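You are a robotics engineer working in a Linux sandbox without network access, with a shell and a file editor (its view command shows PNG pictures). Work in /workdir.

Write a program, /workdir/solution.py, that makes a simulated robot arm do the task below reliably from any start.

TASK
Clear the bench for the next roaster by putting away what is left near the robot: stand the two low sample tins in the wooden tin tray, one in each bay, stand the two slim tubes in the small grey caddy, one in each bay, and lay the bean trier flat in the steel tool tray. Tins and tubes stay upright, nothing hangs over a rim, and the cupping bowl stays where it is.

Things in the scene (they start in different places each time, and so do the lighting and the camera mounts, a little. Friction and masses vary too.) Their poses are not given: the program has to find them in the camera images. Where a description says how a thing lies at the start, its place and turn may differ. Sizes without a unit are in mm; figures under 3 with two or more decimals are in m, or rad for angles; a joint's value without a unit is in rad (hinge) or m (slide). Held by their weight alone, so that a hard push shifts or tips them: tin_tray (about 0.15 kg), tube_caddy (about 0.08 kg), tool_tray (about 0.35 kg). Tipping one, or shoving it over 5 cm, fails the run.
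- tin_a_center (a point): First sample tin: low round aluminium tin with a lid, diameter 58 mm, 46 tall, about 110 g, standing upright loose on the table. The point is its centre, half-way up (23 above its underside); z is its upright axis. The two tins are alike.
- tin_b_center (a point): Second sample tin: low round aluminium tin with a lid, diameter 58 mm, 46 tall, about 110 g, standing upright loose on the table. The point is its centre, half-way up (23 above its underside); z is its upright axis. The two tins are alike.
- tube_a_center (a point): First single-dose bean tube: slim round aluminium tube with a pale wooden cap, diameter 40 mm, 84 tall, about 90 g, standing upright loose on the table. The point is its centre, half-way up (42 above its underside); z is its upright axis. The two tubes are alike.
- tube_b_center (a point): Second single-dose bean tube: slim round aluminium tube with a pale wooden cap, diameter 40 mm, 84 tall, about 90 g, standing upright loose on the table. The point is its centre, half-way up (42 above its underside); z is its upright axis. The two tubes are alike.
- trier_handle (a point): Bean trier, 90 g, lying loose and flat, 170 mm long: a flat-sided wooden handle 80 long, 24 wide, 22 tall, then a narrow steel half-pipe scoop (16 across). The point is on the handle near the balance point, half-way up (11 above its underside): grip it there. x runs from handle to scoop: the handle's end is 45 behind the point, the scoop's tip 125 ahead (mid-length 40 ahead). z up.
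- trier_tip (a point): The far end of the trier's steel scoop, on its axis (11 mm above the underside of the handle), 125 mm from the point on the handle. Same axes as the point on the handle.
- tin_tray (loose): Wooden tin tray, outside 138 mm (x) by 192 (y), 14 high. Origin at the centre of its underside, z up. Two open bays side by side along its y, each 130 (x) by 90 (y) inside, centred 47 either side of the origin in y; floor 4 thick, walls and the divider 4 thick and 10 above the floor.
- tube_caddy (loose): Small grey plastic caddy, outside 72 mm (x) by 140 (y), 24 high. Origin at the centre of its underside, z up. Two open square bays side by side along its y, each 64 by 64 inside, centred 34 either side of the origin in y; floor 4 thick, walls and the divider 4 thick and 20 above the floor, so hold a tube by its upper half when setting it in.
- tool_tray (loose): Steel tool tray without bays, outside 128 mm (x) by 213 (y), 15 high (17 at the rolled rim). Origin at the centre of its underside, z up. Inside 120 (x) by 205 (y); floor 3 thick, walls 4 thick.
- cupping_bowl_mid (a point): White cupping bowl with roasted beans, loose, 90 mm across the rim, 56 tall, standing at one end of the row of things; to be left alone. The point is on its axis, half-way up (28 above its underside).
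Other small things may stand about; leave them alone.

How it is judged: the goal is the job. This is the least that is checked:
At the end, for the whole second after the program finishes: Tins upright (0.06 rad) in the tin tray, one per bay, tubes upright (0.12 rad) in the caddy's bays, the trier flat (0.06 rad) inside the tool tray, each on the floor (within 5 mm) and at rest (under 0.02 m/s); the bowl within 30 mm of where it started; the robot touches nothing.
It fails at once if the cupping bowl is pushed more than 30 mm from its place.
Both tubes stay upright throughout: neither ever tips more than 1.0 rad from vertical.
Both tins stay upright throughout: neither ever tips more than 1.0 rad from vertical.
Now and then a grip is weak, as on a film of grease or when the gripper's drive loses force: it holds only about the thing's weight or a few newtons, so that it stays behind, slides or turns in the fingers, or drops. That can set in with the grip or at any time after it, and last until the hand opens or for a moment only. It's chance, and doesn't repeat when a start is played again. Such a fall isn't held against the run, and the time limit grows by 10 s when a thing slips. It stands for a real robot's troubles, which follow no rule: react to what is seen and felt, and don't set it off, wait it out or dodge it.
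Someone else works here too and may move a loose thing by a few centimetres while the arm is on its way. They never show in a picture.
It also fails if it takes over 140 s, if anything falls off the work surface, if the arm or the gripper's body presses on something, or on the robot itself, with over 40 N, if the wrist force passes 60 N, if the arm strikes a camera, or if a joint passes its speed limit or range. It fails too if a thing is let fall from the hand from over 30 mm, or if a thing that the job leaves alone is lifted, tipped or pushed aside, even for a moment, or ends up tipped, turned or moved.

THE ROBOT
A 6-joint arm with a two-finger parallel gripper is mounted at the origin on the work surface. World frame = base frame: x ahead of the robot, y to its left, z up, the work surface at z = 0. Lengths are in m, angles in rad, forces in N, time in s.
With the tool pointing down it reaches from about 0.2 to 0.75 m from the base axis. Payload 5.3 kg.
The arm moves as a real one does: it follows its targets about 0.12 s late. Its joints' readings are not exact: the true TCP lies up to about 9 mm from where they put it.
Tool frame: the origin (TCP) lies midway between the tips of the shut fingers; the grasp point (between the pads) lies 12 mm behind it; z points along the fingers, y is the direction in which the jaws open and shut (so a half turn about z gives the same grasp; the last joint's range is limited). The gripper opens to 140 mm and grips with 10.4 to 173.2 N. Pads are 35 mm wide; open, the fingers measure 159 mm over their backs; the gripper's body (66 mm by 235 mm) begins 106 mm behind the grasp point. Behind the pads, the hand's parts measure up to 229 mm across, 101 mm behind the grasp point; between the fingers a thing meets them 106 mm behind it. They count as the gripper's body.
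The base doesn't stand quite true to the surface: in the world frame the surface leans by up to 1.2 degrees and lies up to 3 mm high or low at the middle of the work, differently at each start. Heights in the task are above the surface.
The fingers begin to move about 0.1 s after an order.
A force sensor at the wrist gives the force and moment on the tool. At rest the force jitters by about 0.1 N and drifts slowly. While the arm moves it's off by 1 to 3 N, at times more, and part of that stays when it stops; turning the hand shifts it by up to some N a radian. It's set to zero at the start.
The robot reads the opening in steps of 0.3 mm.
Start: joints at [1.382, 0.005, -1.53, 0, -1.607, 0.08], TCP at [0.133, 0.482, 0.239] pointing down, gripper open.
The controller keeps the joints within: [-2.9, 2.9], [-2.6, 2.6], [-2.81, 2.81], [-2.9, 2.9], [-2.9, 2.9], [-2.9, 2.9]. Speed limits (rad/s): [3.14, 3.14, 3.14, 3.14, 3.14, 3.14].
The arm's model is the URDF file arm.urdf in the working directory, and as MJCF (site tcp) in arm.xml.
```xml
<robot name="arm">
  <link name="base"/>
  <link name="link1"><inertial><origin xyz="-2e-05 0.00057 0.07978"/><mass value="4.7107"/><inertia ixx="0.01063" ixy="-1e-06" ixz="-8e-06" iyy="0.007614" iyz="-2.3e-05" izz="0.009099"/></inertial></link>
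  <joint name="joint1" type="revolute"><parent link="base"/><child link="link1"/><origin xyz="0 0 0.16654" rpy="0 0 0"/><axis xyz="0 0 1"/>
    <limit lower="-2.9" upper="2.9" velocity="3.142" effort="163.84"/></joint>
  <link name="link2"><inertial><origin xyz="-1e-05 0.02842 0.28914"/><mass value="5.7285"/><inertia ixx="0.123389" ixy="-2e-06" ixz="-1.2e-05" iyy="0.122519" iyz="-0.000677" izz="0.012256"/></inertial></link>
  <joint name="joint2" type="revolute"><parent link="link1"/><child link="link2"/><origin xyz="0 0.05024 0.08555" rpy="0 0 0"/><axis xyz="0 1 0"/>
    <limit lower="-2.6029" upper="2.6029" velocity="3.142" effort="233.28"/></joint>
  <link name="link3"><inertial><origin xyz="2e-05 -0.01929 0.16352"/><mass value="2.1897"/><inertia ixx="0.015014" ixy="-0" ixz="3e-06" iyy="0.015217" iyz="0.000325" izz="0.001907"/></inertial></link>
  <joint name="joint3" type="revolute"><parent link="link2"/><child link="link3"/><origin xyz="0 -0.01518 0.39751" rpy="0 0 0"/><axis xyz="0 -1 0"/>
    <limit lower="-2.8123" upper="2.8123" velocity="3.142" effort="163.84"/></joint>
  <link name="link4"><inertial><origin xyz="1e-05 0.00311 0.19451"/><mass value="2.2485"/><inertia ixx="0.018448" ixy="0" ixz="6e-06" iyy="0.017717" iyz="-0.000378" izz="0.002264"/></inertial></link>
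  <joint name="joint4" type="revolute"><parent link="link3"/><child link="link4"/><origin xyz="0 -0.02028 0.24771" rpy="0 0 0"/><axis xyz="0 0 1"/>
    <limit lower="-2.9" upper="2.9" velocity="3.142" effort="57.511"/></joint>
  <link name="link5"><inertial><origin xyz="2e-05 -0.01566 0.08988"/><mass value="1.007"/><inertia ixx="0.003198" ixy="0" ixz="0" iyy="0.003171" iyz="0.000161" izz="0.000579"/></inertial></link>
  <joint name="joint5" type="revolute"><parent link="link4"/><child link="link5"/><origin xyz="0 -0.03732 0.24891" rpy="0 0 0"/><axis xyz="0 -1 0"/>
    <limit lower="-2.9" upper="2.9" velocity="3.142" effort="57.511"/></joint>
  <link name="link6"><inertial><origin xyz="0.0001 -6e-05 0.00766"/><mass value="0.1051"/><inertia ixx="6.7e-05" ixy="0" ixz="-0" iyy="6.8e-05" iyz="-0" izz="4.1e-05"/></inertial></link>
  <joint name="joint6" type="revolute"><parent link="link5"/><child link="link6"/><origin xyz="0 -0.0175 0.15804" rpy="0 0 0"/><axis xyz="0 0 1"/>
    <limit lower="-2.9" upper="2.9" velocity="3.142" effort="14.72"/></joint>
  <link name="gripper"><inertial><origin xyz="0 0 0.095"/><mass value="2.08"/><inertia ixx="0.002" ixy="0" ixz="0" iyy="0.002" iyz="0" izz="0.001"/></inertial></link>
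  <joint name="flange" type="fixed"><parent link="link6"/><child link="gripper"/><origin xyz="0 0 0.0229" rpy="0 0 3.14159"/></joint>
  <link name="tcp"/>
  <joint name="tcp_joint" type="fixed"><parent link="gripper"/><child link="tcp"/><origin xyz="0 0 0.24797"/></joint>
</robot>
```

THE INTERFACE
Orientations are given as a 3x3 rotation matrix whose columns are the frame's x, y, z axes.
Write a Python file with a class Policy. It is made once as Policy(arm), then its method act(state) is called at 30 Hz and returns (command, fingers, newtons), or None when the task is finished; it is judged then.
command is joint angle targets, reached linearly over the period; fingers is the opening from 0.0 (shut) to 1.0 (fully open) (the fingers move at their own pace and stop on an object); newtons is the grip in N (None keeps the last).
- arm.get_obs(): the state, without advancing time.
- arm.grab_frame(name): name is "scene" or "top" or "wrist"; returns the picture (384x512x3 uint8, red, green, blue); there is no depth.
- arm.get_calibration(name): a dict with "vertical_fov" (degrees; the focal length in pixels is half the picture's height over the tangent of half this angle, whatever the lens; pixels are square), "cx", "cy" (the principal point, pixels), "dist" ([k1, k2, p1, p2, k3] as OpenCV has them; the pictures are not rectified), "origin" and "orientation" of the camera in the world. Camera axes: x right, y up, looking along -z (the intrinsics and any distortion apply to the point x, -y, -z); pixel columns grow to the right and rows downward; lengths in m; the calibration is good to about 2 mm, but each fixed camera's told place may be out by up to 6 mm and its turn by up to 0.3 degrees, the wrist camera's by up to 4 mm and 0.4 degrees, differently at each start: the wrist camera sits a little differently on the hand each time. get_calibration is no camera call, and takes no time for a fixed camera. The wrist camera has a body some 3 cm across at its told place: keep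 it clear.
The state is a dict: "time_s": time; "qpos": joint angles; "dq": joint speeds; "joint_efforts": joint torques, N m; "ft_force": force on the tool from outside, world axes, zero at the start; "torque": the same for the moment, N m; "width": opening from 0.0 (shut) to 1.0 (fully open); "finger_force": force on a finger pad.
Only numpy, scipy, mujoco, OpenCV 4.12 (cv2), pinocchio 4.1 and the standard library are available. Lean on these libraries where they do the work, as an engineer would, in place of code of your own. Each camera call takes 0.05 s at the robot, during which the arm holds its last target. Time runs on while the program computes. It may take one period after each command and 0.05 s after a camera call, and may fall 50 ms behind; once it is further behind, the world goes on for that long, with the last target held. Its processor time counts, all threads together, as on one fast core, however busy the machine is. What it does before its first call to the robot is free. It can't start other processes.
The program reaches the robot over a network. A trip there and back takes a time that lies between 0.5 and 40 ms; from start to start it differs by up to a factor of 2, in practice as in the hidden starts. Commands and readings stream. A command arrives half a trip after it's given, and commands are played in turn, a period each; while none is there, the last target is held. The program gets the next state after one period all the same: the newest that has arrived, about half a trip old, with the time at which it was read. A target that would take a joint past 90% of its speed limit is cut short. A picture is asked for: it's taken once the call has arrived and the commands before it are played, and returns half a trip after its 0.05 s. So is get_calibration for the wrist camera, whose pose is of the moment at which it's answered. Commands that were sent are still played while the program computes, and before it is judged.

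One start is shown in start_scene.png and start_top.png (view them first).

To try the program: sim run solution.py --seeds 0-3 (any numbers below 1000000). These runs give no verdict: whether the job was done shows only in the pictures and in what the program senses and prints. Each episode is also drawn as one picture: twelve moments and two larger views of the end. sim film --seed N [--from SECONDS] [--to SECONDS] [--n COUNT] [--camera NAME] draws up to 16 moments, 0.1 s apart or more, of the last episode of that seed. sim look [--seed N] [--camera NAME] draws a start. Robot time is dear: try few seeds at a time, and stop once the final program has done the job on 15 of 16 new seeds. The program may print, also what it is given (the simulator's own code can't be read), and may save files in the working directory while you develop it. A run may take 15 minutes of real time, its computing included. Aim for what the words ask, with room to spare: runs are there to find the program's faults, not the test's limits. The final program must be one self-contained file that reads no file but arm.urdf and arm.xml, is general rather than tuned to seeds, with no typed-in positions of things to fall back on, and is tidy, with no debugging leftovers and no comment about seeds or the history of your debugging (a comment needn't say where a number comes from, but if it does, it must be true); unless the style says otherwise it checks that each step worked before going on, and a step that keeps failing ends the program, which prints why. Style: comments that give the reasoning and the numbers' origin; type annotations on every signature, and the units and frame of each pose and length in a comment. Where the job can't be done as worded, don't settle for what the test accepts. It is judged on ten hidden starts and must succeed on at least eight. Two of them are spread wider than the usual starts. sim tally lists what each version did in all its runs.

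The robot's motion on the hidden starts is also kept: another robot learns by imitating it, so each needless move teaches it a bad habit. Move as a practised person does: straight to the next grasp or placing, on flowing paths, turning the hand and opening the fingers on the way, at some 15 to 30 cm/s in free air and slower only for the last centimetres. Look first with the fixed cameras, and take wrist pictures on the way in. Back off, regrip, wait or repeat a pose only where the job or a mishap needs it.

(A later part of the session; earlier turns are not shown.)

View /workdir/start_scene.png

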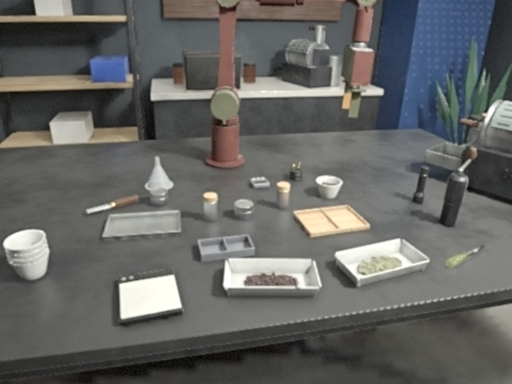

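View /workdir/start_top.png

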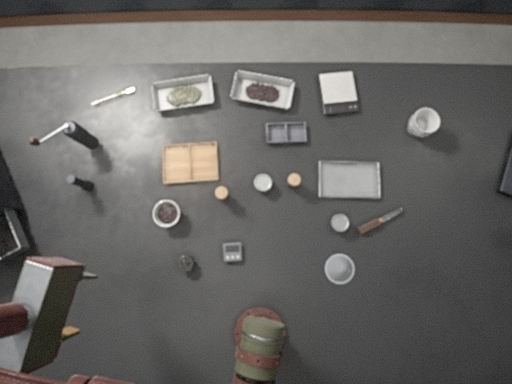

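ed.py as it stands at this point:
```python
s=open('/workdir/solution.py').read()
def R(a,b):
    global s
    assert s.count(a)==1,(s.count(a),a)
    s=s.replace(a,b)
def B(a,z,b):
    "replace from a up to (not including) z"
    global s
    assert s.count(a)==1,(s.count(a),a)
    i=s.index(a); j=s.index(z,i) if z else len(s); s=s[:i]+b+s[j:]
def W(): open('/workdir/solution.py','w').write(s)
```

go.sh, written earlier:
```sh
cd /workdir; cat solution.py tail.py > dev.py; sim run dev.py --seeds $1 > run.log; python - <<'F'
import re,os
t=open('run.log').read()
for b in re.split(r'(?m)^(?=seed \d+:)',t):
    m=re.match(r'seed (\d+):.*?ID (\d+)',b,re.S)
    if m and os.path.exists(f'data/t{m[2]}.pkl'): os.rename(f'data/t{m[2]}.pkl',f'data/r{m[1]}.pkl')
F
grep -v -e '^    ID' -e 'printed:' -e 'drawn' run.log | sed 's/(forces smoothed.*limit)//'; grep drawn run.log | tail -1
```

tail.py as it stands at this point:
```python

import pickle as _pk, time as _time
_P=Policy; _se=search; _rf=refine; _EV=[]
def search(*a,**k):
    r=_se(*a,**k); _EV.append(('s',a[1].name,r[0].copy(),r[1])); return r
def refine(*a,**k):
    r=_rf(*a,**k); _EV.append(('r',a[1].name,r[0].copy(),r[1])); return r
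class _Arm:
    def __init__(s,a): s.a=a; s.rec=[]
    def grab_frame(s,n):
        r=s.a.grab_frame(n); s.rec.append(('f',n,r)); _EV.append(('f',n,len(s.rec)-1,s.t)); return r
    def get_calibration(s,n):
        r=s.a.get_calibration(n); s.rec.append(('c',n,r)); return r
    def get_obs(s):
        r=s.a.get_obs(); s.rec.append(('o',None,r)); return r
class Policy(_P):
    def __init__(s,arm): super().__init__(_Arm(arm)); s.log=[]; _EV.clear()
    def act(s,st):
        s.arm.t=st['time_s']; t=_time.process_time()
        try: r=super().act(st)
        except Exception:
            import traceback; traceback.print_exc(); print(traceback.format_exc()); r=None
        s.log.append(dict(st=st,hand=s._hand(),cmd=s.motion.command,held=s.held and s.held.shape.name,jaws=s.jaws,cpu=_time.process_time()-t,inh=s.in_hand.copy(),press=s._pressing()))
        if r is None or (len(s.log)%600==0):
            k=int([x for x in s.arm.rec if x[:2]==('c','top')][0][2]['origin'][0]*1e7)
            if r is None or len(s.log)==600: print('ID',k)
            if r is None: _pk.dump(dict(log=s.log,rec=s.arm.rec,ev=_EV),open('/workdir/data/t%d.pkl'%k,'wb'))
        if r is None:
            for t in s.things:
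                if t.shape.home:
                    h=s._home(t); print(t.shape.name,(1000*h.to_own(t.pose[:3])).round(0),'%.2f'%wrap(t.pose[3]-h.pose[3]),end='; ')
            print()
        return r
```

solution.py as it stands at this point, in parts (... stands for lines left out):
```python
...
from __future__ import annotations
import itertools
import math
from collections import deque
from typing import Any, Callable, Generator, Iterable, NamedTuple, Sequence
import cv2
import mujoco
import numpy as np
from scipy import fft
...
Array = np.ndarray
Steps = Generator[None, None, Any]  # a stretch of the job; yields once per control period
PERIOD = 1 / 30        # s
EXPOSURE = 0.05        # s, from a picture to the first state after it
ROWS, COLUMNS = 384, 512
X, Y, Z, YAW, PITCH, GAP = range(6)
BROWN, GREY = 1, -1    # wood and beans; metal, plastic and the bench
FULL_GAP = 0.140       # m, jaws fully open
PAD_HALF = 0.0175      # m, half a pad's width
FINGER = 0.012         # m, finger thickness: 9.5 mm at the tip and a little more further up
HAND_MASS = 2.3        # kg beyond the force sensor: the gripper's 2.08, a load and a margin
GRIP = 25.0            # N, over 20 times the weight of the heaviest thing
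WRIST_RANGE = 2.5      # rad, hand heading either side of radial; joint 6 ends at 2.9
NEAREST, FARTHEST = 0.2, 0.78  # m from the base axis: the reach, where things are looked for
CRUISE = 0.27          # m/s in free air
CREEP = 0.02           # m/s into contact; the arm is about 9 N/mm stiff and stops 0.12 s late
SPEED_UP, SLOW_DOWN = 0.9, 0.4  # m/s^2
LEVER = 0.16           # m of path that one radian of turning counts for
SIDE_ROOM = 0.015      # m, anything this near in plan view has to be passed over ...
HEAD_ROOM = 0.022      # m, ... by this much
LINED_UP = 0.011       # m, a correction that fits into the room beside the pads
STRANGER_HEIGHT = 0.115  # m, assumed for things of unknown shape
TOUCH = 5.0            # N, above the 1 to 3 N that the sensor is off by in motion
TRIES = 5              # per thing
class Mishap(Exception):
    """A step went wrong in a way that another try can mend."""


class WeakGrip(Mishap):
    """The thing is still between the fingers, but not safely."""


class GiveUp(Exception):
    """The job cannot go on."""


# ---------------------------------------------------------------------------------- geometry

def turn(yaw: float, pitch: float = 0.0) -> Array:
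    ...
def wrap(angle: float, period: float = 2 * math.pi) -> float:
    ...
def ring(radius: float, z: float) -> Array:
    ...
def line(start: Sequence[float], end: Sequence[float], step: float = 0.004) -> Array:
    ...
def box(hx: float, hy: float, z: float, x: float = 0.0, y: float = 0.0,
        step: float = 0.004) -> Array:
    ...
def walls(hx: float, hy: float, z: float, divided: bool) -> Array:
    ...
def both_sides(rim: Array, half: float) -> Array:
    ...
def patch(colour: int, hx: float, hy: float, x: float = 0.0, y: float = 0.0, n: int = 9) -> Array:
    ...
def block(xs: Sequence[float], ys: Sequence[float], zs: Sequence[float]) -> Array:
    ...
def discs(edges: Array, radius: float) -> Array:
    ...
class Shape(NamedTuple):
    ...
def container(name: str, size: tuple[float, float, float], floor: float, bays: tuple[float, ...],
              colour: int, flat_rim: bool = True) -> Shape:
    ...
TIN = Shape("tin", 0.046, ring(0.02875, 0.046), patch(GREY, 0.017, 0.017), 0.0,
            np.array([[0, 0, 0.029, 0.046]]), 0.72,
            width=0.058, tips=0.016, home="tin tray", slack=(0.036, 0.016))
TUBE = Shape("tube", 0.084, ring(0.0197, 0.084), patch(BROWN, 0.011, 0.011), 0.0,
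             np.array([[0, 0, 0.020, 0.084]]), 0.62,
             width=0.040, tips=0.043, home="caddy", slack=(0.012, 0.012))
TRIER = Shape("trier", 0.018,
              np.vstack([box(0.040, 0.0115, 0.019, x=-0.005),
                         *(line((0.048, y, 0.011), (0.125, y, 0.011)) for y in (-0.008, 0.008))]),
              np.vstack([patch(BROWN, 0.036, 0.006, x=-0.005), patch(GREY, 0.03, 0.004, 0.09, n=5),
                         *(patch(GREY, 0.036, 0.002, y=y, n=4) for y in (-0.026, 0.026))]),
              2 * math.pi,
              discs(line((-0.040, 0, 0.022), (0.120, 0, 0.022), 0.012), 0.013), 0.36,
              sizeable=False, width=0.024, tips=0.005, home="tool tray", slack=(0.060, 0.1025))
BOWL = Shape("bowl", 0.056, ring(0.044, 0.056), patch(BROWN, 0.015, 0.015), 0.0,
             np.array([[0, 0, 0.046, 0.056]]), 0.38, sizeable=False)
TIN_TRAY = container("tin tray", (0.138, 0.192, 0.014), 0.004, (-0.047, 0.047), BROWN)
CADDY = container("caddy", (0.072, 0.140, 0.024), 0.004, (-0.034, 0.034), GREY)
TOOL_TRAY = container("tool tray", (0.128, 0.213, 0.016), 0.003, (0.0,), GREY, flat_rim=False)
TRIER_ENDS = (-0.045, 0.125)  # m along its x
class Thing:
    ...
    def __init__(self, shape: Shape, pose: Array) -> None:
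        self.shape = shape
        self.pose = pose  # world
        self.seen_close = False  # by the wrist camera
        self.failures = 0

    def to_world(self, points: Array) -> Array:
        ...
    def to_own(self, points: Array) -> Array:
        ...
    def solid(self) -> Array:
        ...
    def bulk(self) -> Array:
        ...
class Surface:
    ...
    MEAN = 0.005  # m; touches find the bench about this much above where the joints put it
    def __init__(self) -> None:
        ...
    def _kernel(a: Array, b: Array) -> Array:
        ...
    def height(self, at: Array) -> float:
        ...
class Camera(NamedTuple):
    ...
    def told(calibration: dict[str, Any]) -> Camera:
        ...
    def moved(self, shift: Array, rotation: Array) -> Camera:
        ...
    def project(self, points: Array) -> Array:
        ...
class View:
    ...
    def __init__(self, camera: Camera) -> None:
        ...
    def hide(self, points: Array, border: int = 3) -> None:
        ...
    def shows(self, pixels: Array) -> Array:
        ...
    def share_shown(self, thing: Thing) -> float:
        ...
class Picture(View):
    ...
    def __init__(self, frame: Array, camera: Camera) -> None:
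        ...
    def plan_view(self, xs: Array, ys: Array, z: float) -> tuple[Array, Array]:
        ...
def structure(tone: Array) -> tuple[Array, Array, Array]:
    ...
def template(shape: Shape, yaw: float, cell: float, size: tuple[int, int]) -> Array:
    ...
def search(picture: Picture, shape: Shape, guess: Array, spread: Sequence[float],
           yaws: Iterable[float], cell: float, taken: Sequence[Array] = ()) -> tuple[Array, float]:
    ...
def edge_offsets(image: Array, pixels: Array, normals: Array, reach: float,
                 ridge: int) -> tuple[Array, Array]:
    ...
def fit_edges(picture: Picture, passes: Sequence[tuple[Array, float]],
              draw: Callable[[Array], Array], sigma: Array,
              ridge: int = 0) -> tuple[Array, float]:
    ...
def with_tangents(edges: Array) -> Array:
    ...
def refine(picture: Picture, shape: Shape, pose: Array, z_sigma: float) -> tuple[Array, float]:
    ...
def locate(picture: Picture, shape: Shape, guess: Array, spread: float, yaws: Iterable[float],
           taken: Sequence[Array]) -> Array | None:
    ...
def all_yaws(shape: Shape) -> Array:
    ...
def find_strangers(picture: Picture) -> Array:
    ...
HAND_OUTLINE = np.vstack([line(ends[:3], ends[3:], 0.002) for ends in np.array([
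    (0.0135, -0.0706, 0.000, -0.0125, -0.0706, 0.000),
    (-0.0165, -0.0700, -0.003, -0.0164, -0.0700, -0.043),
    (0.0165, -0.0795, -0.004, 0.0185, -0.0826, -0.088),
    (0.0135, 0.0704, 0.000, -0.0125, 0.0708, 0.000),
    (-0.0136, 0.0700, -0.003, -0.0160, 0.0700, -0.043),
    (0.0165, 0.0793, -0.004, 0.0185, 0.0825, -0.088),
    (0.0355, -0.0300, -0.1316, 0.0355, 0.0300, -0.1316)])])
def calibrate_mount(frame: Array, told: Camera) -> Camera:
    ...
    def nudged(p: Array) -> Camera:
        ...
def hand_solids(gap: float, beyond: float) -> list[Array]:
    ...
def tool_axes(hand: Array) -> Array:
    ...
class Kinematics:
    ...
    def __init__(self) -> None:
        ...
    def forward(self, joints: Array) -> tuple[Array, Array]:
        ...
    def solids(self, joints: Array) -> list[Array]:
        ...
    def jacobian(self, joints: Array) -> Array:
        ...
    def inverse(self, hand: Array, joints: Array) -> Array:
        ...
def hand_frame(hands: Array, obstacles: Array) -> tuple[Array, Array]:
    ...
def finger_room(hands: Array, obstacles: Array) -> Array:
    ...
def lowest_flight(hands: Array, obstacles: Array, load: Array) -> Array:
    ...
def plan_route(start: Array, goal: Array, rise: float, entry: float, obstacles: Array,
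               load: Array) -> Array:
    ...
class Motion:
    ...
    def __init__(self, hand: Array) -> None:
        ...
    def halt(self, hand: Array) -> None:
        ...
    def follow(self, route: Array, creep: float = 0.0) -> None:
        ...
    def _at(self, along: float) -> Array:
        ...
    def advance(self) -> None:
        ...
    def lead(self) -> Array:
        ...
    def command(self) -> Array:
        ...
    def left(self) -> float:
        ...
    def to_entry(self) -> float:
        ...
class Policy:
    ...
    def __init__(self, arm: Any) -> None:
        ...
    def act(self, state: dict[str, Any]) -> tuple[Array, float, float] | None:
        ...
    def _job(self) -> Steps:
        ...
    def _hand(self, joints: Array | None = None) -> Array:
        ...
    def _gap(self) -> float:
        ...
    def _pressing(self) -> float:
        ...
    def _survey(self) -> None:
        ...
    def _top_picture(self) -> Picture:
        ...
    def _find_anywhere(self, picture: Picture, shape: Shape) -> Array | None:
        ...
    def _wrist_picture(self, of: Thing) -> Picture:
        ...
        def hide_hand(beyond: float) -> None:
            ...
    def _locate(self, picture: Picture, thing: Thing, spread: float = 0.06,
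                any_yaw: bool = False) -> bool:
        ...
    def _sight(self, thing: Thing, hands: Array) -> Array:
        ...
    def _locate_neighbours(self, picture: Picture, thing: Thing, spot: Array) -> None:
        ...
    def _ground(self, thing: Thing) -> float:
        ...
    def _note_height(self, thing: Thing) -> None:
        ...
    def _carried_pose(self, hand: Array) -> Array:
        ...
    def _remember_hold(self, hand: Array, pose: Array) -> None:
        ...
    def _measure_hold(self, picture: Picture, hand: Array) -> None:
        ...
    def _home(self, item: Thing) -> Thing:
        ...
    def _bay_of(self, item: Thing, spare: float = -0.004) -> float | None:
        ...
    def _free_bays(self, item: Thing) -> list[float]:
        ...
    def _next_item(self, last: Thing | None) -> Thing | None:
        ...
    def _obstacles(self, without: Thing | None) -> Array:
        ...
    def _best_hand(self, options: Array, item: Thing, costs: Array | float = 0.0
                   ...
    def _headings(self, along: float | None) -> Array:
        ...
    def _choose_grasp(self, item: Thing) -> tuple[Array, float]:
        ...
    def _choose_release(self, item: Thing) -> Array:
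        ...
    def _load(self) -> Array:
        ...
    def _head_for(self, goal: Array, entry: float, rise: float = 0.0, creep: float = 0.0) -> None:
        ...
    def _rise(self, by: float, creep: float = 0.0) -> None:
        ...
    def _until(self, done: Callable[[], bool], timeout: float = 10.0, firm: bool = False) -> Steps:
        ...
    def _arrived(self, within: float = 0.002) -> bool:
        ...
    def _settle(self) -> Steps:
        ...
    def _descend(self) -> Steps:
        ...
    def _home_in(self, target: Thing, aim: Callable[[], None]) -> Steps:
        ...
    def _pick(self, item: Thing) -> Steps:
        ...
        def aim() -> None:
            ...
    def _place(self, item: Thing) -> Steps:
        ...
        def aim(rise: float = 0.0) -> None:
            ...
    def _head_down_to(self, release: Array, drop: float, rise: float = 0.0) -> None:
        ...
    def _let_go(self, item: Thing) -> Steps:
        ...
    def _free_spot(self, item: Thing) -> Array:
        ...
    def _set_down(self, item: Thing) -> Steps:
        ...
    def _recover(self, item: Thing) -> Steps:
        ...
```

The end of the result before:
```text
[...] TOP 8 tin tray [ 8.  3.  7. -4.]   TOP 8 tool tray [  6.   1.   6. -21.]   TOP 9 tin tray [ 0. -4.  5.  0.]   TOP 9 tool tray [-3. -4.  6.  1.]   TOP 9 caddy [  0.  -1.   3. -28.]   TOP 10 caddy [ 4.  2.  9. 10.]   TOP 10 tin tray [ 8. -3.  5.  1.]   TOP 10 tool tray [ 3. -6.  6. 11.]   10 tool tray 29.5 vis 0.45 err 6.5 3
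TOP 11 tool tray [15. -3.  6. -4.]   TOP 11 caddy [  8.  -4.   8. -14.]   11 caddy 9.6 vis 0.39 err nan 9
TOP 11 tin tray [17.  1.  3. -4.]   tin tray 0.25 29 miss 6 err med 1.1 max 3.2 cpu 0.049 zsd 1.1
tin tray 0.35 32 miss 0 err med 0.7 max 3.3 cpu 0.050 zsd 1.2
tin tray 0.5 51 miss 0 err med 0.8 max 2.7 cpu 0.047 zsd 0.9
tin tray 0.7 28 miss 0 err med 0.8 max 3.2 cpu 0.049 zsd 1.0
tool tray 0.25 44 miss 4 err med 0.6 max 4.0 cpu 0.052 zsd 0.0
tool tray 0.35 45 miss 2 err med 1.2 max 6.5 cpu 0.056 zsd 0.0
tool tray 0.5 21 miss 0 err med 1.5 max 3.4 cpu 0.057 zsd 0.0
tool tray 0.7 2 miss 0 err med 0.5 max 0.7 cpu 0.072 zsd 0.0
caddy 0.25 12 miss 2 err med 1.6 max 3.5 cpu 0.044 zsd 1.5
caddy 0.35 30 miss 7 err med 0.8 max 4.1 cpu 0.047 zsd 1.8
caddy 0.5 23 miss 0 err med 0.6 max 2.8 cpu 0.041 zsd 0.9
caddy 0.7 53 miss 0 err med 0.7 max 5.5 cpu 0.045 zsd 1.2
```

```bash
cd /workdir; sed -n '/^class Policy/,$p' solution.py
```

```text
class Policy:
    """The job, written as one generator that `act` advances by a period at a time."""

    def __init__(self, arm: Any) -> None:
        self.arm = arm
        self.kinematics = Kinematics()
        self.surface = Surface()
        self.things: list[Thing] = []
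        self.held: Thing | None = None
        self.in_hand = np.zeros(4)  # the held thing's pose from the TCP, in the hand's heading
        self.slid = 0.0  # m that it has slid along the fingers
        self.jaws: float | None = None  # m, overrides the route's gap while gripping
        self.lifts: deque[float] = deque(maxlen=45)  # N, upward force over the last 1.5 s
        self.climbs: deque[float] = deque(maxlen=3)  # m/s, the TCP's upward speed
        self.job = self._job()

    def act(self, state: dict[str, Any]) -> tuple[Array, float, float] | None:
        """One control period."""
        self.state = state
        self.lifts.append(state["ft_force"][Z])
        self.climbs.append(self.kinematics.jacobian(state["qpos"])[Z] @ state["dq"])
        try:
            next(self.job)
        except StopIteration:
            return None
        except GiveUp as reason:
            print(f"Stopped at {state['time_s']:.1f} s: {reason}")
            return None
        self.motion.advance()
        hand = self.motion.command
        self.joints = self.kinematics.inverse(hand, self.joints)
        gap = hand[GAP] if self.jaws is None else self.jaws
        return self.joints, float(np.clip(gap / FULL_GAP, 0, 1)), GRIP

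    def _job(self) -> Steps:
        self._survey()
        item = None
        while (item := self._next_item(item)) is not None:
            try:
                yield from self._pick(item)
                yield from self._place(item)
            except Mishap as mishap:
                print(f"{self.state['time_s']:.1f} s, {item.shape.name}: {mishap}")
                item.failures += 1
                yield from self._recover(item)
                if item.failures >= TRIES and self._bay_of(item) is None:
                    raise GiveUp(f"the {item.shape.name} failed {TRIES} times") from mishap
        self._rise(0.03)
        yield from self._settle()
        print(f"All put away after {self.state['time_s']:.1f} s.")

    # ---- what the robot senses

    def _hand(self, joints: Array | None = None) -> Array:
        """The hand pose that the readings give, now or at these joint angles."""
        position, axes = self.kinematics.forward(self.state["qpos"] if joints is None else joints)
        yaw = math.atan2(axes[X, 1], -axes[Y, 1])
        yaw = self.motion.lead[YAW] + wrap(yaw - self.motion.lead[YAW])
        return np.r_[position, yaw, math.atan2(-axes[Z, 0], -axes[Z, 2]), self._gap()]

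    def _gap(self) -> float:
        """The distance between the pads (m)."""
        return self.state["width"] * FULL_GAP

    def _pressing(self) -> float:
        """Upward force on the hand (N) over its recent level, less what speeding down can fake."""
        inertia = HAND_MASS * np.diff(self.climbs).min(initial=0.0) / PERIOD
        return self.lifts[-1] - float(np.median(self.lifts)) + inertia

    def _survey(self) -> None:
        """Calibrate the wrist camera and find everything with the top camera, before moving."""
        self.joints = np.array(self.state["qpos"])
        position, axes = self.kinematics.forward(self.joints)
        yaw = math.atan2(axes[Y, 0], axes[X, 0])
        self.motion = Motion(np.r_[position, yaw, 0.0, self._gap()])
        told = Camera.told(self.arm.get_calibration("wrist")).moved(-axes.T @ position, axes.T)
        self.mount = calibrate_mount(self.arm.grab_frame("wrist"), told)

        picture = self._top_picture()
        # The most distinctive come first, and what is found is hidden from the later searches.
        for shape in (TIN_TRAY, TUBE, TUBE, TOOL_TRAY, TIN, TIN, CADDY, BOWL, TRIER):
            pose = self._find_anywhere(picture, shape)
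            if pose is not None:
                self.things.append(Thing(shape, pose))
                picture.hide(self.things[-1].solid(), 1)
            elif shape is not BOWL:  # an unrecognised bowl is avoided as a stranger
                raise GiveUp(f"the top camera does not show the {shape.name}")
        for thing in self.things:
            picture.hide(thing.solid(), 4)
        self.strangers = find_strangers(picture)

    def _top_picture(self) -> Picture:
        """The top camera's view with the robot hidden; two frames are averaged against noise."""
        frame = np.mean([self.arm.grab_frame("top") for _ in range(2)], 0)
        picture = Picture(frame, Camera.told(self.arm.get_calibration("top")))
        for solid in self.kinematics.solids(self.state["qpos"]):
            picture.hide(solid)
        return picture

    def _find_anywhere(self, picture: Picture, shape: Shape) -> Array | None:
        """The pose (world) of the best match within reach in a top picture, if it is good enough."""
        middle = np.array([(FARTHEST + 0.1) / 2, 0, 0, 0])
        pose, score = search(picture, shape, middle, (FARTHEST - middle[X], 0.65),
                             all_yaws(shape), 0.004 if shape.period else 0.003)
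        if score < shape.min_score:
            return None
        pose = refine(picture, shape, pose, 1e-6)[0]
        pose[Z] = self.surface.height(pose)
        return pose

    def _wrist_picture(self, of: Thing) -> Picture:
        """A wrist picture with the hand hidden in it, as far as it can be in front of a thing.

        A held thing is measured in it first and then hidden too.
        """
        before = self.state
        frame = self.arm.grab_frame("wrist")
        after = self.arm.get_obs()
        late = max(0.0, after["time_s"] - EXPOSURE - before["time_s"])
        joints = before["qpos"] + (after["qpos"] - before["qpos"]) * late / (late + EXPOSURE)
        position, axes = self.kinematics.forward(joints)
        picture = Picture(frame, self.mount.moved(position, axes))

        def hide_hand(beyond: float) -> None:
            for solid in hand_solids(self._gap(), max(0.0, beyond)):
                picture.hide(solid @ axes.T + position, 2)

        if self.held is not None:
            hide_hand(self.held.shape.top - self.held.shape.tips + 0.01)
            self._measure_hold(picture, self._hand(joints))
            picture.hide(self.held.solid())
        if of.shape.bays:
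            for other in self.things:
                if other.shape.home and other is not self.held:
                    picture.hide(other.solid())
        hide_hand(of.pose[Z] + of.shape.top - position[Z])
        return picture

    def _locate(self, picture: Picture, thing: Thing, spread: float = 0.06,
                any_yaw: bool = False) -> bool:
        """Update a thing's pose from a wrist picture, looking up to `spread` (m) around it."""
        shape, guess = thing.shape, thing.pose.copy()
        guess[Z] = self._ground(thing)
        yaws = all_yaws(shape) if any_yaw or not shape.period else (
            guess[YAW] + np.radians(np.arange(-14, 15, 2)))
        twins = [t.pose for t in self.things if t.shape is shape and t not in (thing, self.held)]
        pose = locate(picture, shape, guess, spread, yaws, twins)
        if pose is None:
            return False
        if shape.period:  # keep the bays' numbering
            pose[YAW] = guess[YAW] + wrap(pose[YAW] - guess[YAW], shape.period)
        # The top camera and the arm disagree by some mm, much the same for things close together.
        shift = pose[:2] - thing.pose[:2]
        if not thing.seen_close and np.linalg.norm(shift) < 0.013:
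            for other in self.things:
                if not other.seen_close:
                    other.pose[:2] += shift
        thing.pose, thing.seen_close = pose, True
        return True

    def _sight(self, thing: Thing, hands: Array) -> Array:
        """The share of a thing's outline that the wrist camera would see from each hand pose."""
        view = View(self.mount)
        for solid in hand_solids(self._gap(), 0.0):
            view.hide(solid)
        if self.held is not None:
            view.hide(Thing(self.held.shape, self.in_hand).solid() * (1, -1, -1))
        points = thing.to_world(thing.shape.edges[::3, :3])
        in_tool = np.array([(points - hand[:3]) @ tool_axes(hand) for hand in hands])
        return view.shows(self.mount.project(in_tool)).mean(1)

    def _locate_neighbours(self, picture: Picture, thing: Thing, spot: Array) -> None:
        """Update the round things that stand close enough to a spot (world) to meet the fingers."""
        for other in self.things:
            close = np.linalg.norm(other.pose[:2] - spot[:2]) < 0.14
            if close and not other.shape.period and other not in (thing, self.held):
                self._locate(picture, other, 0.045)

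    def _ground(self, thing: Thing) -> float:
        """The height (m, world) of what the thing stands on."""
        floors = [c.shape.floor for c in self.things if c.shape.bays and not thing.shape.bays
                  and (abs(c.to_own(thing.pose[:3])[:2]) < c.shape.edges[:, :2].max(0)).all()]
        return self.surface.height(thing.pose) + max(floors, default=0.0)

    def _note_height(self, thing: Thing) -> None:
        """Learn the bench's height from a thing just measured close up, and pass it on."""
        if thing.shape.sizeable:
            z = thing.pose[Z] - self._ground(thing) + self.surface.height(thing.pose)
            self.surface.samples.append(np.r_[thing.pose[:2], z])

    def _carried_pose(self, hand: Array) -> Array:
        """The held thing's pose (world) when the hand is at this pose."""
        return np.r_[hand[:3] + turn(hand[YAW]) @ self.in_hand[:3], hand[YAW] + self.in_hand[YAW]]

    def _remember_hold(self, hand: Array, pose: Array) -> None:
        """Record that the held thing has this pose (world) at this hand pose."""
        self.in_hand = np.r_[(pose[:3] - hand[:3]) @ turn(hand[YAW]), pose[YAW] - hand[YAW]]

    def _measure_hold(self, picture: Picture, hand: Array) -> None:
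        """Update where the held thing is in the fingers, and how far it has slid out of them."""
        item = self.held
        item.pose = self._carried_pose(hand)
        shape, z_sigma = item.shape, 0.003 if item.shape.sizeable else 1e-6
        pose, support = refine(picture, shape, item.pose, z_sigma)
        if support < 0.75 and shape.sizeable:  # not where it was: try further down the fingers
            pose, support = max(
                (refine(picture, shape, item.pose - drop * np.eye(4)[Z], z_sigma)
                 for drop in np.arange(-0.004, shape.top - shape.tips, 0.004)), key=lambda fit: fit[1])
        if support > 0.7:
            item.pose, self.slid = pose, hand[Z] - shape.tips - pose[Z]
            self._remember_hold(hand, pose)

    # ---- what to do next, and how

    def _home(self, item: Thing) -> Thing:
        """The container that an item belongs in."""
        return next(t for t in self.things if t.shape.name == item.shape.home)

    def _bay_of(self, item: Thing, spare: float = -0.004) -> float | None:
        """The bay (its y, m) that the item is in with `spare` m to the walls; the default
        forgives the error of measuring a thing that touches a wall."""
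        home = self._home(item)
        ends = TRIER_ENDS if item.shape is TRIER else (0.0,)
        points = home.to_own(item.to_world(np.outer(ends, (1, 0, 0))))[:, :2]
        return next((bay for bay in home.shape.bays
                     if (abs(points - (0, bay)) + spare < item.shape.slack).all()), None)

    def _free_bays(self, item: Thing) -> list[float]:
        """The bays (their y, m) that no other item is in."""
        used = [self._bay_of(t) for t in self.things if t.shape is item.shape and t is not item]
        return [bay for bay in self._home(item).shape.bays if bay not in used]

    def _next_item(self, last: Thing | None) -> Thing | None:
        """The first stop of the shortest tour over what is left; its bay goes into self.bay.

        The last item is taken again if it is not yet in its place.
        The trier comes last: it is the lowest, and by then the bench's height is known best.
        """
        left = [t for t in self.things if t.shape.home and self._bay_of(t) is None]
        if not left:
            return None
        tours = []
        trier = [t for t in left if t.shape is TRIER]
        spots = {t: {bay: self._home(t).to_world(np.array([0, bay, 0]))[:2]
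                     for bay in self._free_bays(t)} for t in left}
        # Worth a detour of 0.1 m: each mm by which the room for the fingers is under 8 mm.
        handicap = {t: 100 * max(0.0, 0.008 - self._choose_grasp(t)[1]) - (t is last) for t in left}
        for order in itertools.permutations([t for t in left if t.shape is not TRIER]):
            order = [*order, *trier]
            for bays in itertools.product(*(spots[t] for t in order)):
                if len({(t.shape.name, bay) for t, bay in zip(order, bays)}) == len(order):
                    stops = [self.motion.lead[:2]]
                    for t, bay in zip(order, bays):
                        stops += [t.pose[:2], spots[t][bay]]
                    length = sum(map(math.dist, stops, stops[1:])) + handicap[order[0]]
                    tours.append((length, order[0], bays[0]))
        _, item, self.bay = min(tours, key=lambda tour: tour[0])
        return item

    def _obstacles(self, without: Thing | None) -> Array:
        """The discs (world) of everything on the bench but one thing."""
        return np.vstack([self.strangers, *(t.bulk() for t in self.things if t is not without)])

    def _best_hand(self, options: Array, item: Thing, costs: Array | float = 0.0
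                   ) -> tuple[Array, float]:
        """The hand pose that best trades turning against room for the fingers, and that room (m)."""
        obstacles = self._obstacles(item)
        close = np.hypot(*(obstacles[:, :2] - options[0, :2]).T) < 0.2
        obstacles = obstacles[close & (obstacles[:, 3] > options[0, Z] - 0.003)]
        room = finger_room(options, obstacles)
        # A stranger may be just a shadow: it is shunned, but never at the cost of a known thing.
        room = np.where(obstacles[:, 3] == STRANGER_HEIGHT, 0.012 + 0.4 * np.maximum(room, -0.01),
                        room).min(1, initial=1.0)
        twist = abs(options[:, YAW] - np.arctan2(options[:, Y], options[:, X]))
        # In rad of turning: each mm of room under 22 mm is worth 0.1, and under 8 mm far more.
        costs = (costs + abs(options[:, YAW] - self.motion.route[-1, YAW]) + 0.3 * twist ** 2
                 + 100 * np.maximum(0, 0.022 - room) + 400 * np.maximum(0, 0.008 - room)
                 + 100 * (twist > WRIST_RANGE))
        return options[costs.argmin()], float(room[costs.argmin()])

    def _headings(self, along: float | None) -> Array:
        """Hand headings (rad, world) to choose from: any, or those along a given line."""
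        if along is None:
            return self.motion.route[-1, YAW] + np.radians(np.arange(-180, 181, 6))
        return wrap(along) + math.pi * np.arange(-2, 3)

    def _choose_grasp(self, item: Thing) -> tuple[Array, float]:
        """The hand pose (world) to close the jaws at, and the room (m) beside the fingers."""
        shape = item.shape
        spares = (0.013, 0.007)  # m between each pad and the thing: the usual, and for tight spots
        options = np.array([(*item.pose[:2], self._ground(item) + shape.tips, yaw, 0.0,
                             shape.width + 2 * spare) for spare in spares
                            for yaw in self._headings(item.pose[YAW] if shape.period else None)])
        return self._best_hand(options, item, np.repeat([0.0, 0.8], len(options) // 2))

    def _choose_release(self, item: Thing) -> Array:
        """The hand pose (world) that sets the held item in the middle of its bay."""
        home = self._home(item)
        centre = home.to_world(np.array([0, self.bay, home.shape.floor]))
        centre[Z] = self.surface.height(centre) + home.shape.floor
        middle, along = self.in_hand[:3], None  # the item's middle from the TCP
        if item.shape is TRIER:
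            middle = middle + turn(self.in_hand[YAW]) @ (np.mean(TRIER_ENDS), 0, 0)
            along = home.pose[YAW] + math.pi / 2 - self.in_hand[YAW]
        options = np.array([(*(centre - turn(yaw) @ middle), yaw, 0.0, item.shape.width + 0.014)
                            for yaw in self._headings(along)])
        # A heading from which the container is hidden is worth a good turn to avoid.
        sight = self._sight(home, options + 0.06 * np.eye(6)[Z])
        return self._best_hand(options, item, 8 * np.maximum(0, 0.55 - sight))[0]

    def _load(self) -> Array:
        """The held thing as lowest_flight wants it."""
        if self.held is None:
            return np.zeros((0, 3))
        own = self.held.shape.bulk
        ahead = self.in_hand[X] + own[:, X] * math.cos(self.in_hand[YAW])
        return np.c_[ahead, own[:, 2], np.full(len(own), -self.in_hand[Z])]

    # ---- moving

    def _head_for(self, goal: Array, entry: float, rise: float = 0.0, creep: float = 0.0) -> None:
        """Start towards a hand pose, or change course for it; see plan_route."""
        route = plan_route(self.motion.lead, goal, rise, entry, self._obstacles(self.held),
                           self._load())
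        self.motion.follow(route, creep)

    def _rise(self, by: float, creep: float = 0.0) -> None:
        """Start straight up by this much (m), or down if it is negative."""
        lead = self.motion.lead
        self.motion.follow(np.array([lead, lead + by * np.eye(6)[Z]]), creep)

    def _until(self, done: Callable[[], bool], timeout: float = 10.0, firm: bool = False) -> Steps:
        """Let the motion run until `done` or the timeout (s), watching that the held thing stays,
        and with `firm` that the grip keeps its force."""
        for _ in range(round(timeout / PERIOD)):
            if self.held is not None and self._gap() < self.held.shape.width - 0.008:
                self.held.pose = self._carried_pose(self._hand())
                self.held = None
                raise Mishap("it slipped out of the fingers")
            if firm and self.state["finger_force"] < 0.6 * GRIP:
                raise WeakGrip("the grip has lost its force")
            if done():
                return
            yield

    def _arrived(self, within: float = 0.002) -> bool:
        """Whether the route is run and the arm is this near (m) to its end."""
        return not self.motion.left and math.dist(self._hand()[:3], self.motion.lead[:3]) < within

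    def _settle(self) -> Steps:
        """Run the route to its end."""
        yield from self._until(lambda: not self.motion.left)
        yield from self._until(self._arrived, 0.6)

    def _descend(self) -> Steps:
        """Run the route to its end, or until the hand presses on something. Returns which."""
        yield from self._until(lambda: not self.motion.left or self._pressing() > TOUCH)
        yield from self._until(lambda: self._arrived() or self._pressing() > TOUCH, 0.6)
        if self._pressing() <= TOUCH:
            return False
        stop = self.motion.command
        stop[Z] = self._hand()[Z]  # takes back what the command had run ahead
        self.motion.halt(stop)
        return True

    def _home_in(self, target: Thing, aim: Callable[[], None]) -> Steps:
        """Measure the target twice while flying in, and `aim` anew each time.

        The second look is at the top of the descent. It is repeated only if it fails, or if the
        target is so far from where it was that the first sight of it was askew.
        """
        firm = self.held is not None
        if self.motion.to_entry > 0.15:
            yield from self._until(lambda: self.motion.to_entry < 0.08, firm=firm)
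            in_sight = self._sight(target, self._hand()[None])[0] > 0.6
            if in_sight and self._locate(self._wrist_picture(target), target):
                aim()
            yield from self._until(lambda: self.motion.to_entry < 0.03, firm=firm)
        yield from self._until(lambda: self.motion.to_entry < -0.008 or not self.motion.left)
        for back_off in (0.0, 0.02, 0.06):
            expected, picture = target.pose, self._wrist_picture(target)
            if not self._locate(picture, target):
                self._rise(back_off + 0.008)
                yield from self._settle()
                continue
            self._note_height(target)
            self._locate_neighbours(picture, target, self.motion.route[-1])
            aim()
            if math.dist(expected[:2], target.pose[:2]) < 0.03:
                return
            yield from self._until(lambda: self.motion.to_entry < -0.008)
        raise Mishap(f"the {target.shape.name} is not where it was")

    def _pick(self, item: Thing) -> Steps:
        """Fly to the item, measuring it on the way, and grip it."""
        def aim() -> None:
            self._head_for(self._choose_grasp(item)[0], item.pose[Z] + item.shape.top + HEAD_ROOM)

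        self.jaws = None
        aim()
        yield from self._home_in(item, aim)
        goal = self.motion.route[-1]
        if (yield from self._descend()):
            if self._hand()[Z] > goal[Z] + 0.008:
                raise Mishap("a finger landed on something")
            self._rise(0.002)  # only the bench, a little higher than thought
            yield from self._settle()

        self.jaws = 0.0
        yield from self._until(lambda: self.state["finger_force"] > 0.6 * GRIP, 0.7)
        if abs(self._gap() - item.shape.width) > 0.005:
            raise Mishap(f"the jaws stopped at {1000 * self._gap():.0f} mm")
        self.held, self.slid, self.gripped_at = item, 0.0, self.motion.lead
        item.pose[Z] = self._ground(item)
        self._remember_hold(self._hand(), item.pose)
        self.in_hand[Y] = 0.0  # the jaws centre it, and square the trier
        self.in_hand[YAW] = math.pi * round(self.in_hand[YAW] / math.pi)

    def _place(self, item: Thing) -> Steps:
        """Carry the held item to its bay, measuring both on the way, and set it down."""
        home, start = self._home(item), self._hand()

        def aim(rise: float = 0.0) -> None:
            self._head_down_to(self._choose_release(item), home.shape.top + HEAD_ROOM, rise)

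        # Straight up until the fingers are past its top, lest they sweep over one that stays behind.
        aim(rise=item.pose[Z] + item.shape.top + 0.008)
        yield from self._until(lambda: self._hand()[Z] > start[Z] + 0.012, firm=True)
        self._wrist_picture(home)
        if self.slid > 0.007:
            raise WeakGrip("it slides in the fingers")
        yield from self._home_in(home, aim)
        yield from self._descend()
        yield from self._let_go(item)
        top = item.pose[Z] + item.shape.top
        self._rise(top + HEAD_ROOM + 0.05 - self.motion.lead[Z])
        yield from self._until(lambda: self.motion.lead[Z] > top + HEAD_ROOM)
        if not self._locate(self._wrist_picture(item), item, 0.03):
            raise Mishap("it is not where it was set down")
        if self._bay_of(item) is None:
            raise Mishap("it is not in its bay")

    def _head_down_to(self, release: Array, drop: float, rise: float = 0.0) -> None:
        """Start towards a pose for letting go, with the last `drop` m straight down."""
        overshoot = 0.006  # m past the expected floor, to be sure of meeting it
        self._head_for(release - overshoot * np.eye(6)[Z], release[Z] + drop, rise, overshoot + 0.004)

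    def _let_go(self, item: Thing) -> Steps:
        """Open the jaws until they are off the item."""
        item.pose = self._carried_pose(self._hand())
        self.held = self.jaws = None
        yield from self._until(lambda: self._gap() > item.shape.width + 0.006, 1.0)
        if self._gap() < item.shape.width + 0.003:
            raise GiveUp("the jaws do not open")

    # ---- mishaps

    def _free_spot(self, item: Thing) -> Array:
        """The nearest hand pose (world) at which the held item stands clear on the bench."""
        here = self.motion.lead
        steps = np.arange(-0.16, 0.161, 0.01)
        hands = np.tile(here, (len(steps) ** 2, 1))
        hands[:, :2] += block(steps, steps, [0])[:, :2]
        hands[:, GAP] = item.shape.width + 0.014
        obstacles = self._obstacles(item)
        obstacles = obstacles[np.hypot(*(obstacles[:, :2] - here[:2]).T) < 0.32]
        blocked = lowest_flight(hands, obstacles, self._load()) > 0
        for tray in (t for t in self.things if t.shape.bays):
            blocked |= (abs(tray.to_own(hands[:, :3])[:, :2]) < tray.shape.edges[:, :2].max(0)).all(1)
        blocked |= abs(np.hypot(hands[:, X], hands[:, Y]) - 0.5) > 0.23  # keep well within reach
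        ahead = here[:2] + 3 * (here - self.motion.trail[-2])[:2]  # where it can come to rest
        spot = hands[(np.hypot(*(hands[:, :2] - ahead).T) + blocked).argmin()]
        spot[Z] = self.surface.height(spot) - self.in_hand[Z]
        return spot

    def _set_down(self, item: Thing) -> Steps:
        """Put the held item down at once: back where it was if it has hardly left, else close by."""
        if math.dist(self._hand()[:2], self.gripped_at[:2]) < 0.012:
            self.motion.halt(self.motion.command)
            self.motion.follow(np.array([self.motion.lead, self.gripped_at]), 0.003)
        else:
            self._head_down_to(self._free_spot(item), 0.012)
        yield from self._descend()
        yield from self._let_go(item)

    def _recover(self, item: Thing) -> Steps:
        """After a mishap, free the hand and find the item and its container again."""
        if self.held is not None:
            try:
                yield from self._set_down(item)
                if self._locate(self._wrist_picture(item), item, 0.02):
                    return
            except Mishap as mishap:
                print(f"{self.state['time_s']:.1f} s, {item.shape.name}: {mishap}")
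        self.jaws = None
        for height, spread in ((item.shape.top + 0.04, 0.08), (0.2, 0.16)):
            view = self.motion.command
            view[:3] = *item.pose[:2], max(view[Z], self.surface.height(item.pose) + height)
            view[GAP] = item.shape.width + 0.026
            self._head_for(view, view[Z])
            yield from self._settle()
            if self._locate(self._wrist_picture(item), item, spread, any_yaw=True):
                return
        raise GiveUp("no recovery")
```

```bash
cd /workdir; python - <<'E'
from ed import *
B("        # The top camera and the arm disagree","    def _sight",'''        thing.pose = pose
        if thing.offset is None:
            thing.offset = pose[:2] - thing.surveyed
            self._align_survey()
        return True

    def _align_survey(self) -> None:
        """Shift what only the top camera has seen by how much that camera and the arm disagree."""
        offsets = [t.offset for t in self.things
                   if t.offset is not None and np.linalg.norm(t.offset) < 0.02]  # else it was moved
        for thing in self.things:
            if offsets and thing.offset is None:
                thing.pose[:2] = thing.surveyed + np.median(offsets, 0)

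''')
R("        self.seen_close = False  # by the wrist camera\n","""        self.surveyed = pose[:2].copy()   # m, world: where the top camera saw it
        self.offset: Array | None = None  # m, from there to where the wrist camera first saw it
        self.stowed = False
""")
R('''class GiveUp''','''class Lost(Mishap):
    """A thing is not where it was expected."""

    def __init__(self, thing: Thing) -> None:
        super().__init__(f"the {thing.shape.name} is not where it was")
        self.thing = thing


class GiveUp''')
R('raise Mishap(f"the {target.shape.name} is not where it was")','raise Lost(target)')
R('''                yield from self._recover(item)
                if item.failures >= TRIES and self._bay_of(item) is None:
''','''                yield from self._recover(item, mishap)
                if item.failures >= TRIES and not item.stowed:
''')
B("    def _bay_of","        home = self._home(item)\n        ends",'''    def _bay_of(self, item: Thing, spare: float) -> float | None:
        """The bay (its y, m) that the item is in with `spare` m to the walls, if any."""
''')
R("[self._bay_of(t) for t in self.things if t.shape is item.shape and t is not item]","[self._bay_of(t, -0.01) for t in self.things if t.shape is item.shape and t is not item]")
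R("t.shape.home and self._bay_of(t) is None]","t.shape.home and not t.stowed]")
R('''            raise Mishap("it is not where it was set down")
        if self._bay_of(item) is None:
            raise Mishap("it is not in its bay")
''','''            raise Lost(item)
        item.stowed = self._bay_of(item, 0.002) is not None
        if not item.stowed:
            raise Mishap("it does not stand clear of the walls")
''')
R('''            yield from self._until(lambda: self.motion.to_entry < 0.03, firm=firm)
''','''        # From here on the bay is the nearest place to put down a thing in a weak grip.
        yield from self._until(lambda: self.motion.to_entry < 0.03, firm=firm)
''')
R("self._hand()[None])[0] > 0.6","self._hand()[None])[0] > (0.45 if firm else 0.7)")
R("overshoot = 0.006 ","overshoot = 0.007 ")
R('''    def _find_anywhere(self, picture: Picture, shape: Shape) -> Array | None:''','''    def _find_anywhere(self, picture: Picture, shape: Shape, taken: Sequence[Array] = ()
                       ) -> Array | None:''')
R("0.004 if shape.period else 0.003)","0.004 if shape.period else 0.003, taken)")
R('''        self.motion = Motion(np.r_[position, yaw, 0.0, self._gap()])
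''','''        self.aside = np.r_[position, yaw, 0.0, self._gap()]  # out of the top camera's way
        self.motion = Motion(self.aside)
''')
R('''        twins = [t.pose for t in self.things if t.shape is shape and t not in (thing, self.held)]
        pose = locate(picture, shape, guess, spread, yaws, twins)
''','''        pose = locate(picture, shape, guess, spread, yaws, self._twins(thing))
''')
R('''    def _align_survey''','''    def _twins(self, thing: Thing) -> list[Array]:
        """The poses (world) of the things on the bench that could be mistaken for this one."""
        return [t.pose for t in self.things if t.shape is thing.shape and t not in (thing, self.held)]

    def _align_survey''')
B("    def _recover","",'''    def _look_from_above(self, thing: Thing, height: float, spread: float) -> Steps:
        """Look down on where a thing was from `height` m; returns whether it is within `spread` m."""
        view = self.motion.command
        view[:3] = *thing.pose[:2], max(view[Z], self.surface.height(thing.pose) + height)
        view[GAP] = max(thing.shape.width + 0.026, view[GAP])
        self._head_for(view, view[Z])
        yield from self._settle()
        return self._locate(self._wrist_picture(thing), thing, spread, any_yaw=True)

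    def _find_again(self, thing: Thing) -> Steps:
        """Look for a thing from close by, then from higher up, then with the top camera."""
        for height, spread in ((thing.shape.top + 0.04, 0.08), (0.2, 0.16)):
            if (yield from self._look_from_above(thing, height, spread)):
                return
        self._head_for(self.aside, self.aside[Z])
        yield from self._settle()
        pose = self._find_anywhere(self._top_picture(), thing.shape, self._twins(thing))
        if pose is None:
            raise GiveUp(f"no camera shows the {thing.shape.name} standing within reach")
        thing.pose = pose

    def _recover(self, item: Thing, mishap: Mishap) -> Steps:
        """After a mishap, free the hand and find again whatever is in doubt."""
        found = False
        if self.held is not None:
            try:
                yield from self._set_down(item)
                found = self._locate(self._wrist_picture(item), item, 0.02)
            except Mishap as further:
                print(f"{self.state['time_s']:.1f} s, {item.shape.name}: {further}")
        self.jaws = None
        if not found:
            yield from self._find_again(item)
        if isinstance(mishap, Lost) and mishap.thing is not item:
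            yield from self._find_again(mishap.thing)
        # One that has fallen into a bay may lean on a wall, unless it is well clear of them all.
        item.stowed = self._bay_of(item, 0.008) in self._free_bays(item)
''')
W()
s=open('tail.py').read()
s=s.replace("    def act(s,st):","""    def _descend(s):
        held=s.held; goal=s.motion.route[-1].copy(); r=yield from super()._descend()
        if (held is None)==bool(r): print('   note %.1f %s touch=%s dz=%.1f'%(s.state['time_s'],held and held.shape.name,r,1000*(s._hand()[2]-goal[2])))
        return r
    def act(s,st):""")
open('tail.py','w').write(s)
E
bash go.sh 8,11-25
```

```text
seed 8: ran (32.05 s, 0.62 s of it while the program computed)
  peaks : {'wrist_N': 13.55, 'joint_speed': 0.32}; upsets: ['tin_a was moved 16 mm at 2.8 s']
       note 7.5 tube touch=False dz=1.6
    All put away after 30.8 s.
    tube [-0. 34.  4.] -3.08; tube [ -1. -35.   6.] -2.51; tin [  1. -48.   3.] -0.07; tin [ 4. 44.  3.] -0.07; trier [  1. -39.   3.] 1.57; 
seed 11: ran (33.33 s, 0.46 s of it while the program computed)
  peaks : {'wrist_N': 19.8, 'joint_speed': 0.37}
    9.6 s, tube: the grip has lost its force
       note 10.3 tube touch=False dz=1.7
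    16.9 s, tin: the grip has lost its force
    All put away after 32.0 s.
    tube [-2. 32.  4.] 0.67; tube [  1. -34.   6.] 1.09; tin [ -1. -47.   5.] -2.45; tin [-2. 48.  3.] -2.45; trier [-1. 40.  3.] -1.57; 
seed 12: stopped at 28.28 s: the force at the wrist passed 60 N (28.28 s, 0.56 s of it while the program computed)
  peaks : {'wrist_N': 60.63, 'joint_speed': 0.34}
    27.0 s, trier: the grip has lost its force
seed 13: ran (31.12 s, 0.75 s of it while the program computed)
  peaks : {'wrist_N': 15.67, 'joint_speed': 0.48}; upsets: ['tin_a was moved 32 mm at 2.6 s']
    All put away after 29.8 s.
    tube [  1. -35.   2.] 1.12; tube [ 1. 35.  3.] 0.70; tin [-1. 46.  1.] -3.08; tin [  0. -48.   4.] -3.08; trier [ -0. -39.   3.] 1.58; 
seed 14: ran (35.58 s, 0.42 s of it while the program computed)
  peaks : {'wrist_N': 16.05, 'joint_speed': 0.52}
    4.3 s, tin: the grip has lost its force
       note 5.0 tin touch=False dz=1.5
    All put away after 34.3 s.
    tube [-0. 34.  4.] -3.04; tube [ -0. -32.   3.] -3.04; tin [ 2. 46.  0.] -0.09; tin [  0. -47.   1.] -0.09; trier [  1. -38.   3.] 1.57; 
seed 15: ran (33.77 s, 0.56 s of it while the program computed)
  peaks : {'wrist_N': 15.38, 'joint_speed': 0.41}
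    4.0 s, tube: the grip has lost its force
       note 4.8 tube touch=False dz=1.8
    All put away after 32.5 s.
    tube [-3. 36.  8.] -0.08; tube [ -0. -36.   7.] 1.01; tin [ -1. -46.   5.] -2.36; tin [-0. 48.  2.] -3.03; trier [ -1. -40.   4.] 1.57; 
seed 16: ran (32.25 s, 0.46 s of it while the program computed)
  peaks : {'wrist_N': 14.81, 'joint_speed': 0.25}; upsets: ['tin_a was moved 20 mm at 1.7 s']
       note 23.8 tin touch=False dz=1.8
    All put away after 30.9 s.
    tube [ 0. 35.  4.] 0.63; tube [  1. -33.   2.] 1.05; tin [ -0. -47.  -4.] 0.82; tin [ 0. 45. -3.] 0.71; trier [  1. -39.   3.] 1.57; 
seed 17: ran (28.33 s, 0.55 s of it while the program computed)
  peaks : {'wrist_N': 16.42, 'joint_speed': 0.26}
    All put away after 27.0 s.
    tube [  0. -36.   1.] 0.96; tube [ 0. 34.  2.] 0.96; tin [-0. 46.  2.] 0.03; tin [  0. -50.  -1.] 0.03; trier [  1. -42.   2.] 1.56; 
seed 18: ran (29.28 s, 0.62 s of it while the program computed)
  peaks : {'wrist_N': 14.26, 'joint_speed': 0.45}; upsets: ['tin_a was moved 35 mm at 2.6 s']
    All put away after 28.0 s.
    tube [ 2. 33.  4.] -0.05; tube [  0. -33.   6.] 1.04; tin [ -1. -48.   2.] -2.47; tin [-1. 46.  3.] -2.36; trier [  1. -42.   3.] 1.57; 
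seed 19: ran (32.9 s, 0.44 s of it while the program computed)
  peaks : {'wrist_N': 16.19, 'joint_speed': 0.37}
    9.3 s, tube: it slides in the fingers
       note 10.1 tube touch=False dz=1.3
    All put away after 31.6 s.
    tube [  3. -32.   3.] 0.02; tube [-1. 34.  7.] 0.02; tin [  4. -44.   0.] -3.03; tin [-1. 47.  6.] -2.05; trier [  1. -39.   3.] 1.57; 
seed 20: ran (31.92 s, 0.47 s of it while the program computed)
  peaks : {'wrist_N': 18.08, 'joint_speed': 0.44}; upsets: ['tin_a was moved 26 mm at 3.2 s']
    All put away after 30.6 s.
    tube [-0. 32.  2.] -1.99; tube [  2. -33.   0.] -2.62; tin [ 0. 47. -1.] -0.00; tin [  1. -48.  -0.] 0.46; trier [-0. 39.  3.] -1.55; 
seed 21: ran (31.11 s, 0.64 s of it while the program computed)
  peaks : {'wrist_N': 14.43, 'joint_speed': 0.37}
    All put away after 29.8 s.
    tube [ 3. 36.  6.] -0.04; tube [  0. -35.   5.] -0.04; tin [ -1. -47.  -1.] -3.05; tin [-0. 48. -0.] -3.05; trier [ 1. 40.  3.] -1.55; 
seed 22: ran (28.67 s, 0.31 s of it while the program computed)
  peaks : {'wrist_N': 15.6, 'joint_speed': 0.41}
    All put away after 27.4 s.
    tube [ -1. -36.   4.] -3.04; tube [ 0. 34.  4.] 2.24; tin [  1. -47.  -1.] -0.04; tin [ 1. 47.  1.] -0.04; trier [-1. 41.  3.] -1.56; 
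seed 23: ran (34.39 s, 0.46 s of it while the program computed)
  peaks : {'wrist_N': 14.31, 'joint_speed': 0.46}; upsets: ['tin_a was moved 27 mm at 2.4 s']
    3.6 s, tin: the grip has lost its force
       note 4.3 tin touch=False dz=1.5
    All put away after 33.1 s.
    tube [ -3. -34.   3.] -3.10; tube [-2. 34.  4.] -3.06; tin [-1. 51. -1.] -3.05; tin [  0. -49.   2.] -2.48; trier [-5. 40.  3.] -1.54; 
seed 24: ran (30.47 s, 0.57 s of it while the program computed)
  peaks : {'wrist_N': 15.64, 'joint_speed': 0.38}; upsets: ['tin_a was moved 35 mm at 2.8 s']
    All put away after 29.2 s.
    tube [ 1. 35.  3.] 1.01; tube [  0. -34.  -0.] 0.69; tin [-7. 45.  2.] -0.00; tin [  0. -48.  -0.] 0.67; trier [ -2. -28.   4.] 1.58; 
seed 25: ran (30.52 s, 0.47 s of it while the program computed)
  peaks : {'wrist_N': 15.59, 'joint_speed': 0.52}
    All put away after 29.2 s.
    tube [ 1. 35.  3.] 0.78; tube [  1. -34.   5.] 1.09; tin [  1. -48.   5.] 0.81; tin [ 2. 45.  3.] 0.03; trier [ 0. 40.  3.] -1.57; 
16 run
seed 25 drawn, picture: /workdir/pics/film_62_25.png
```

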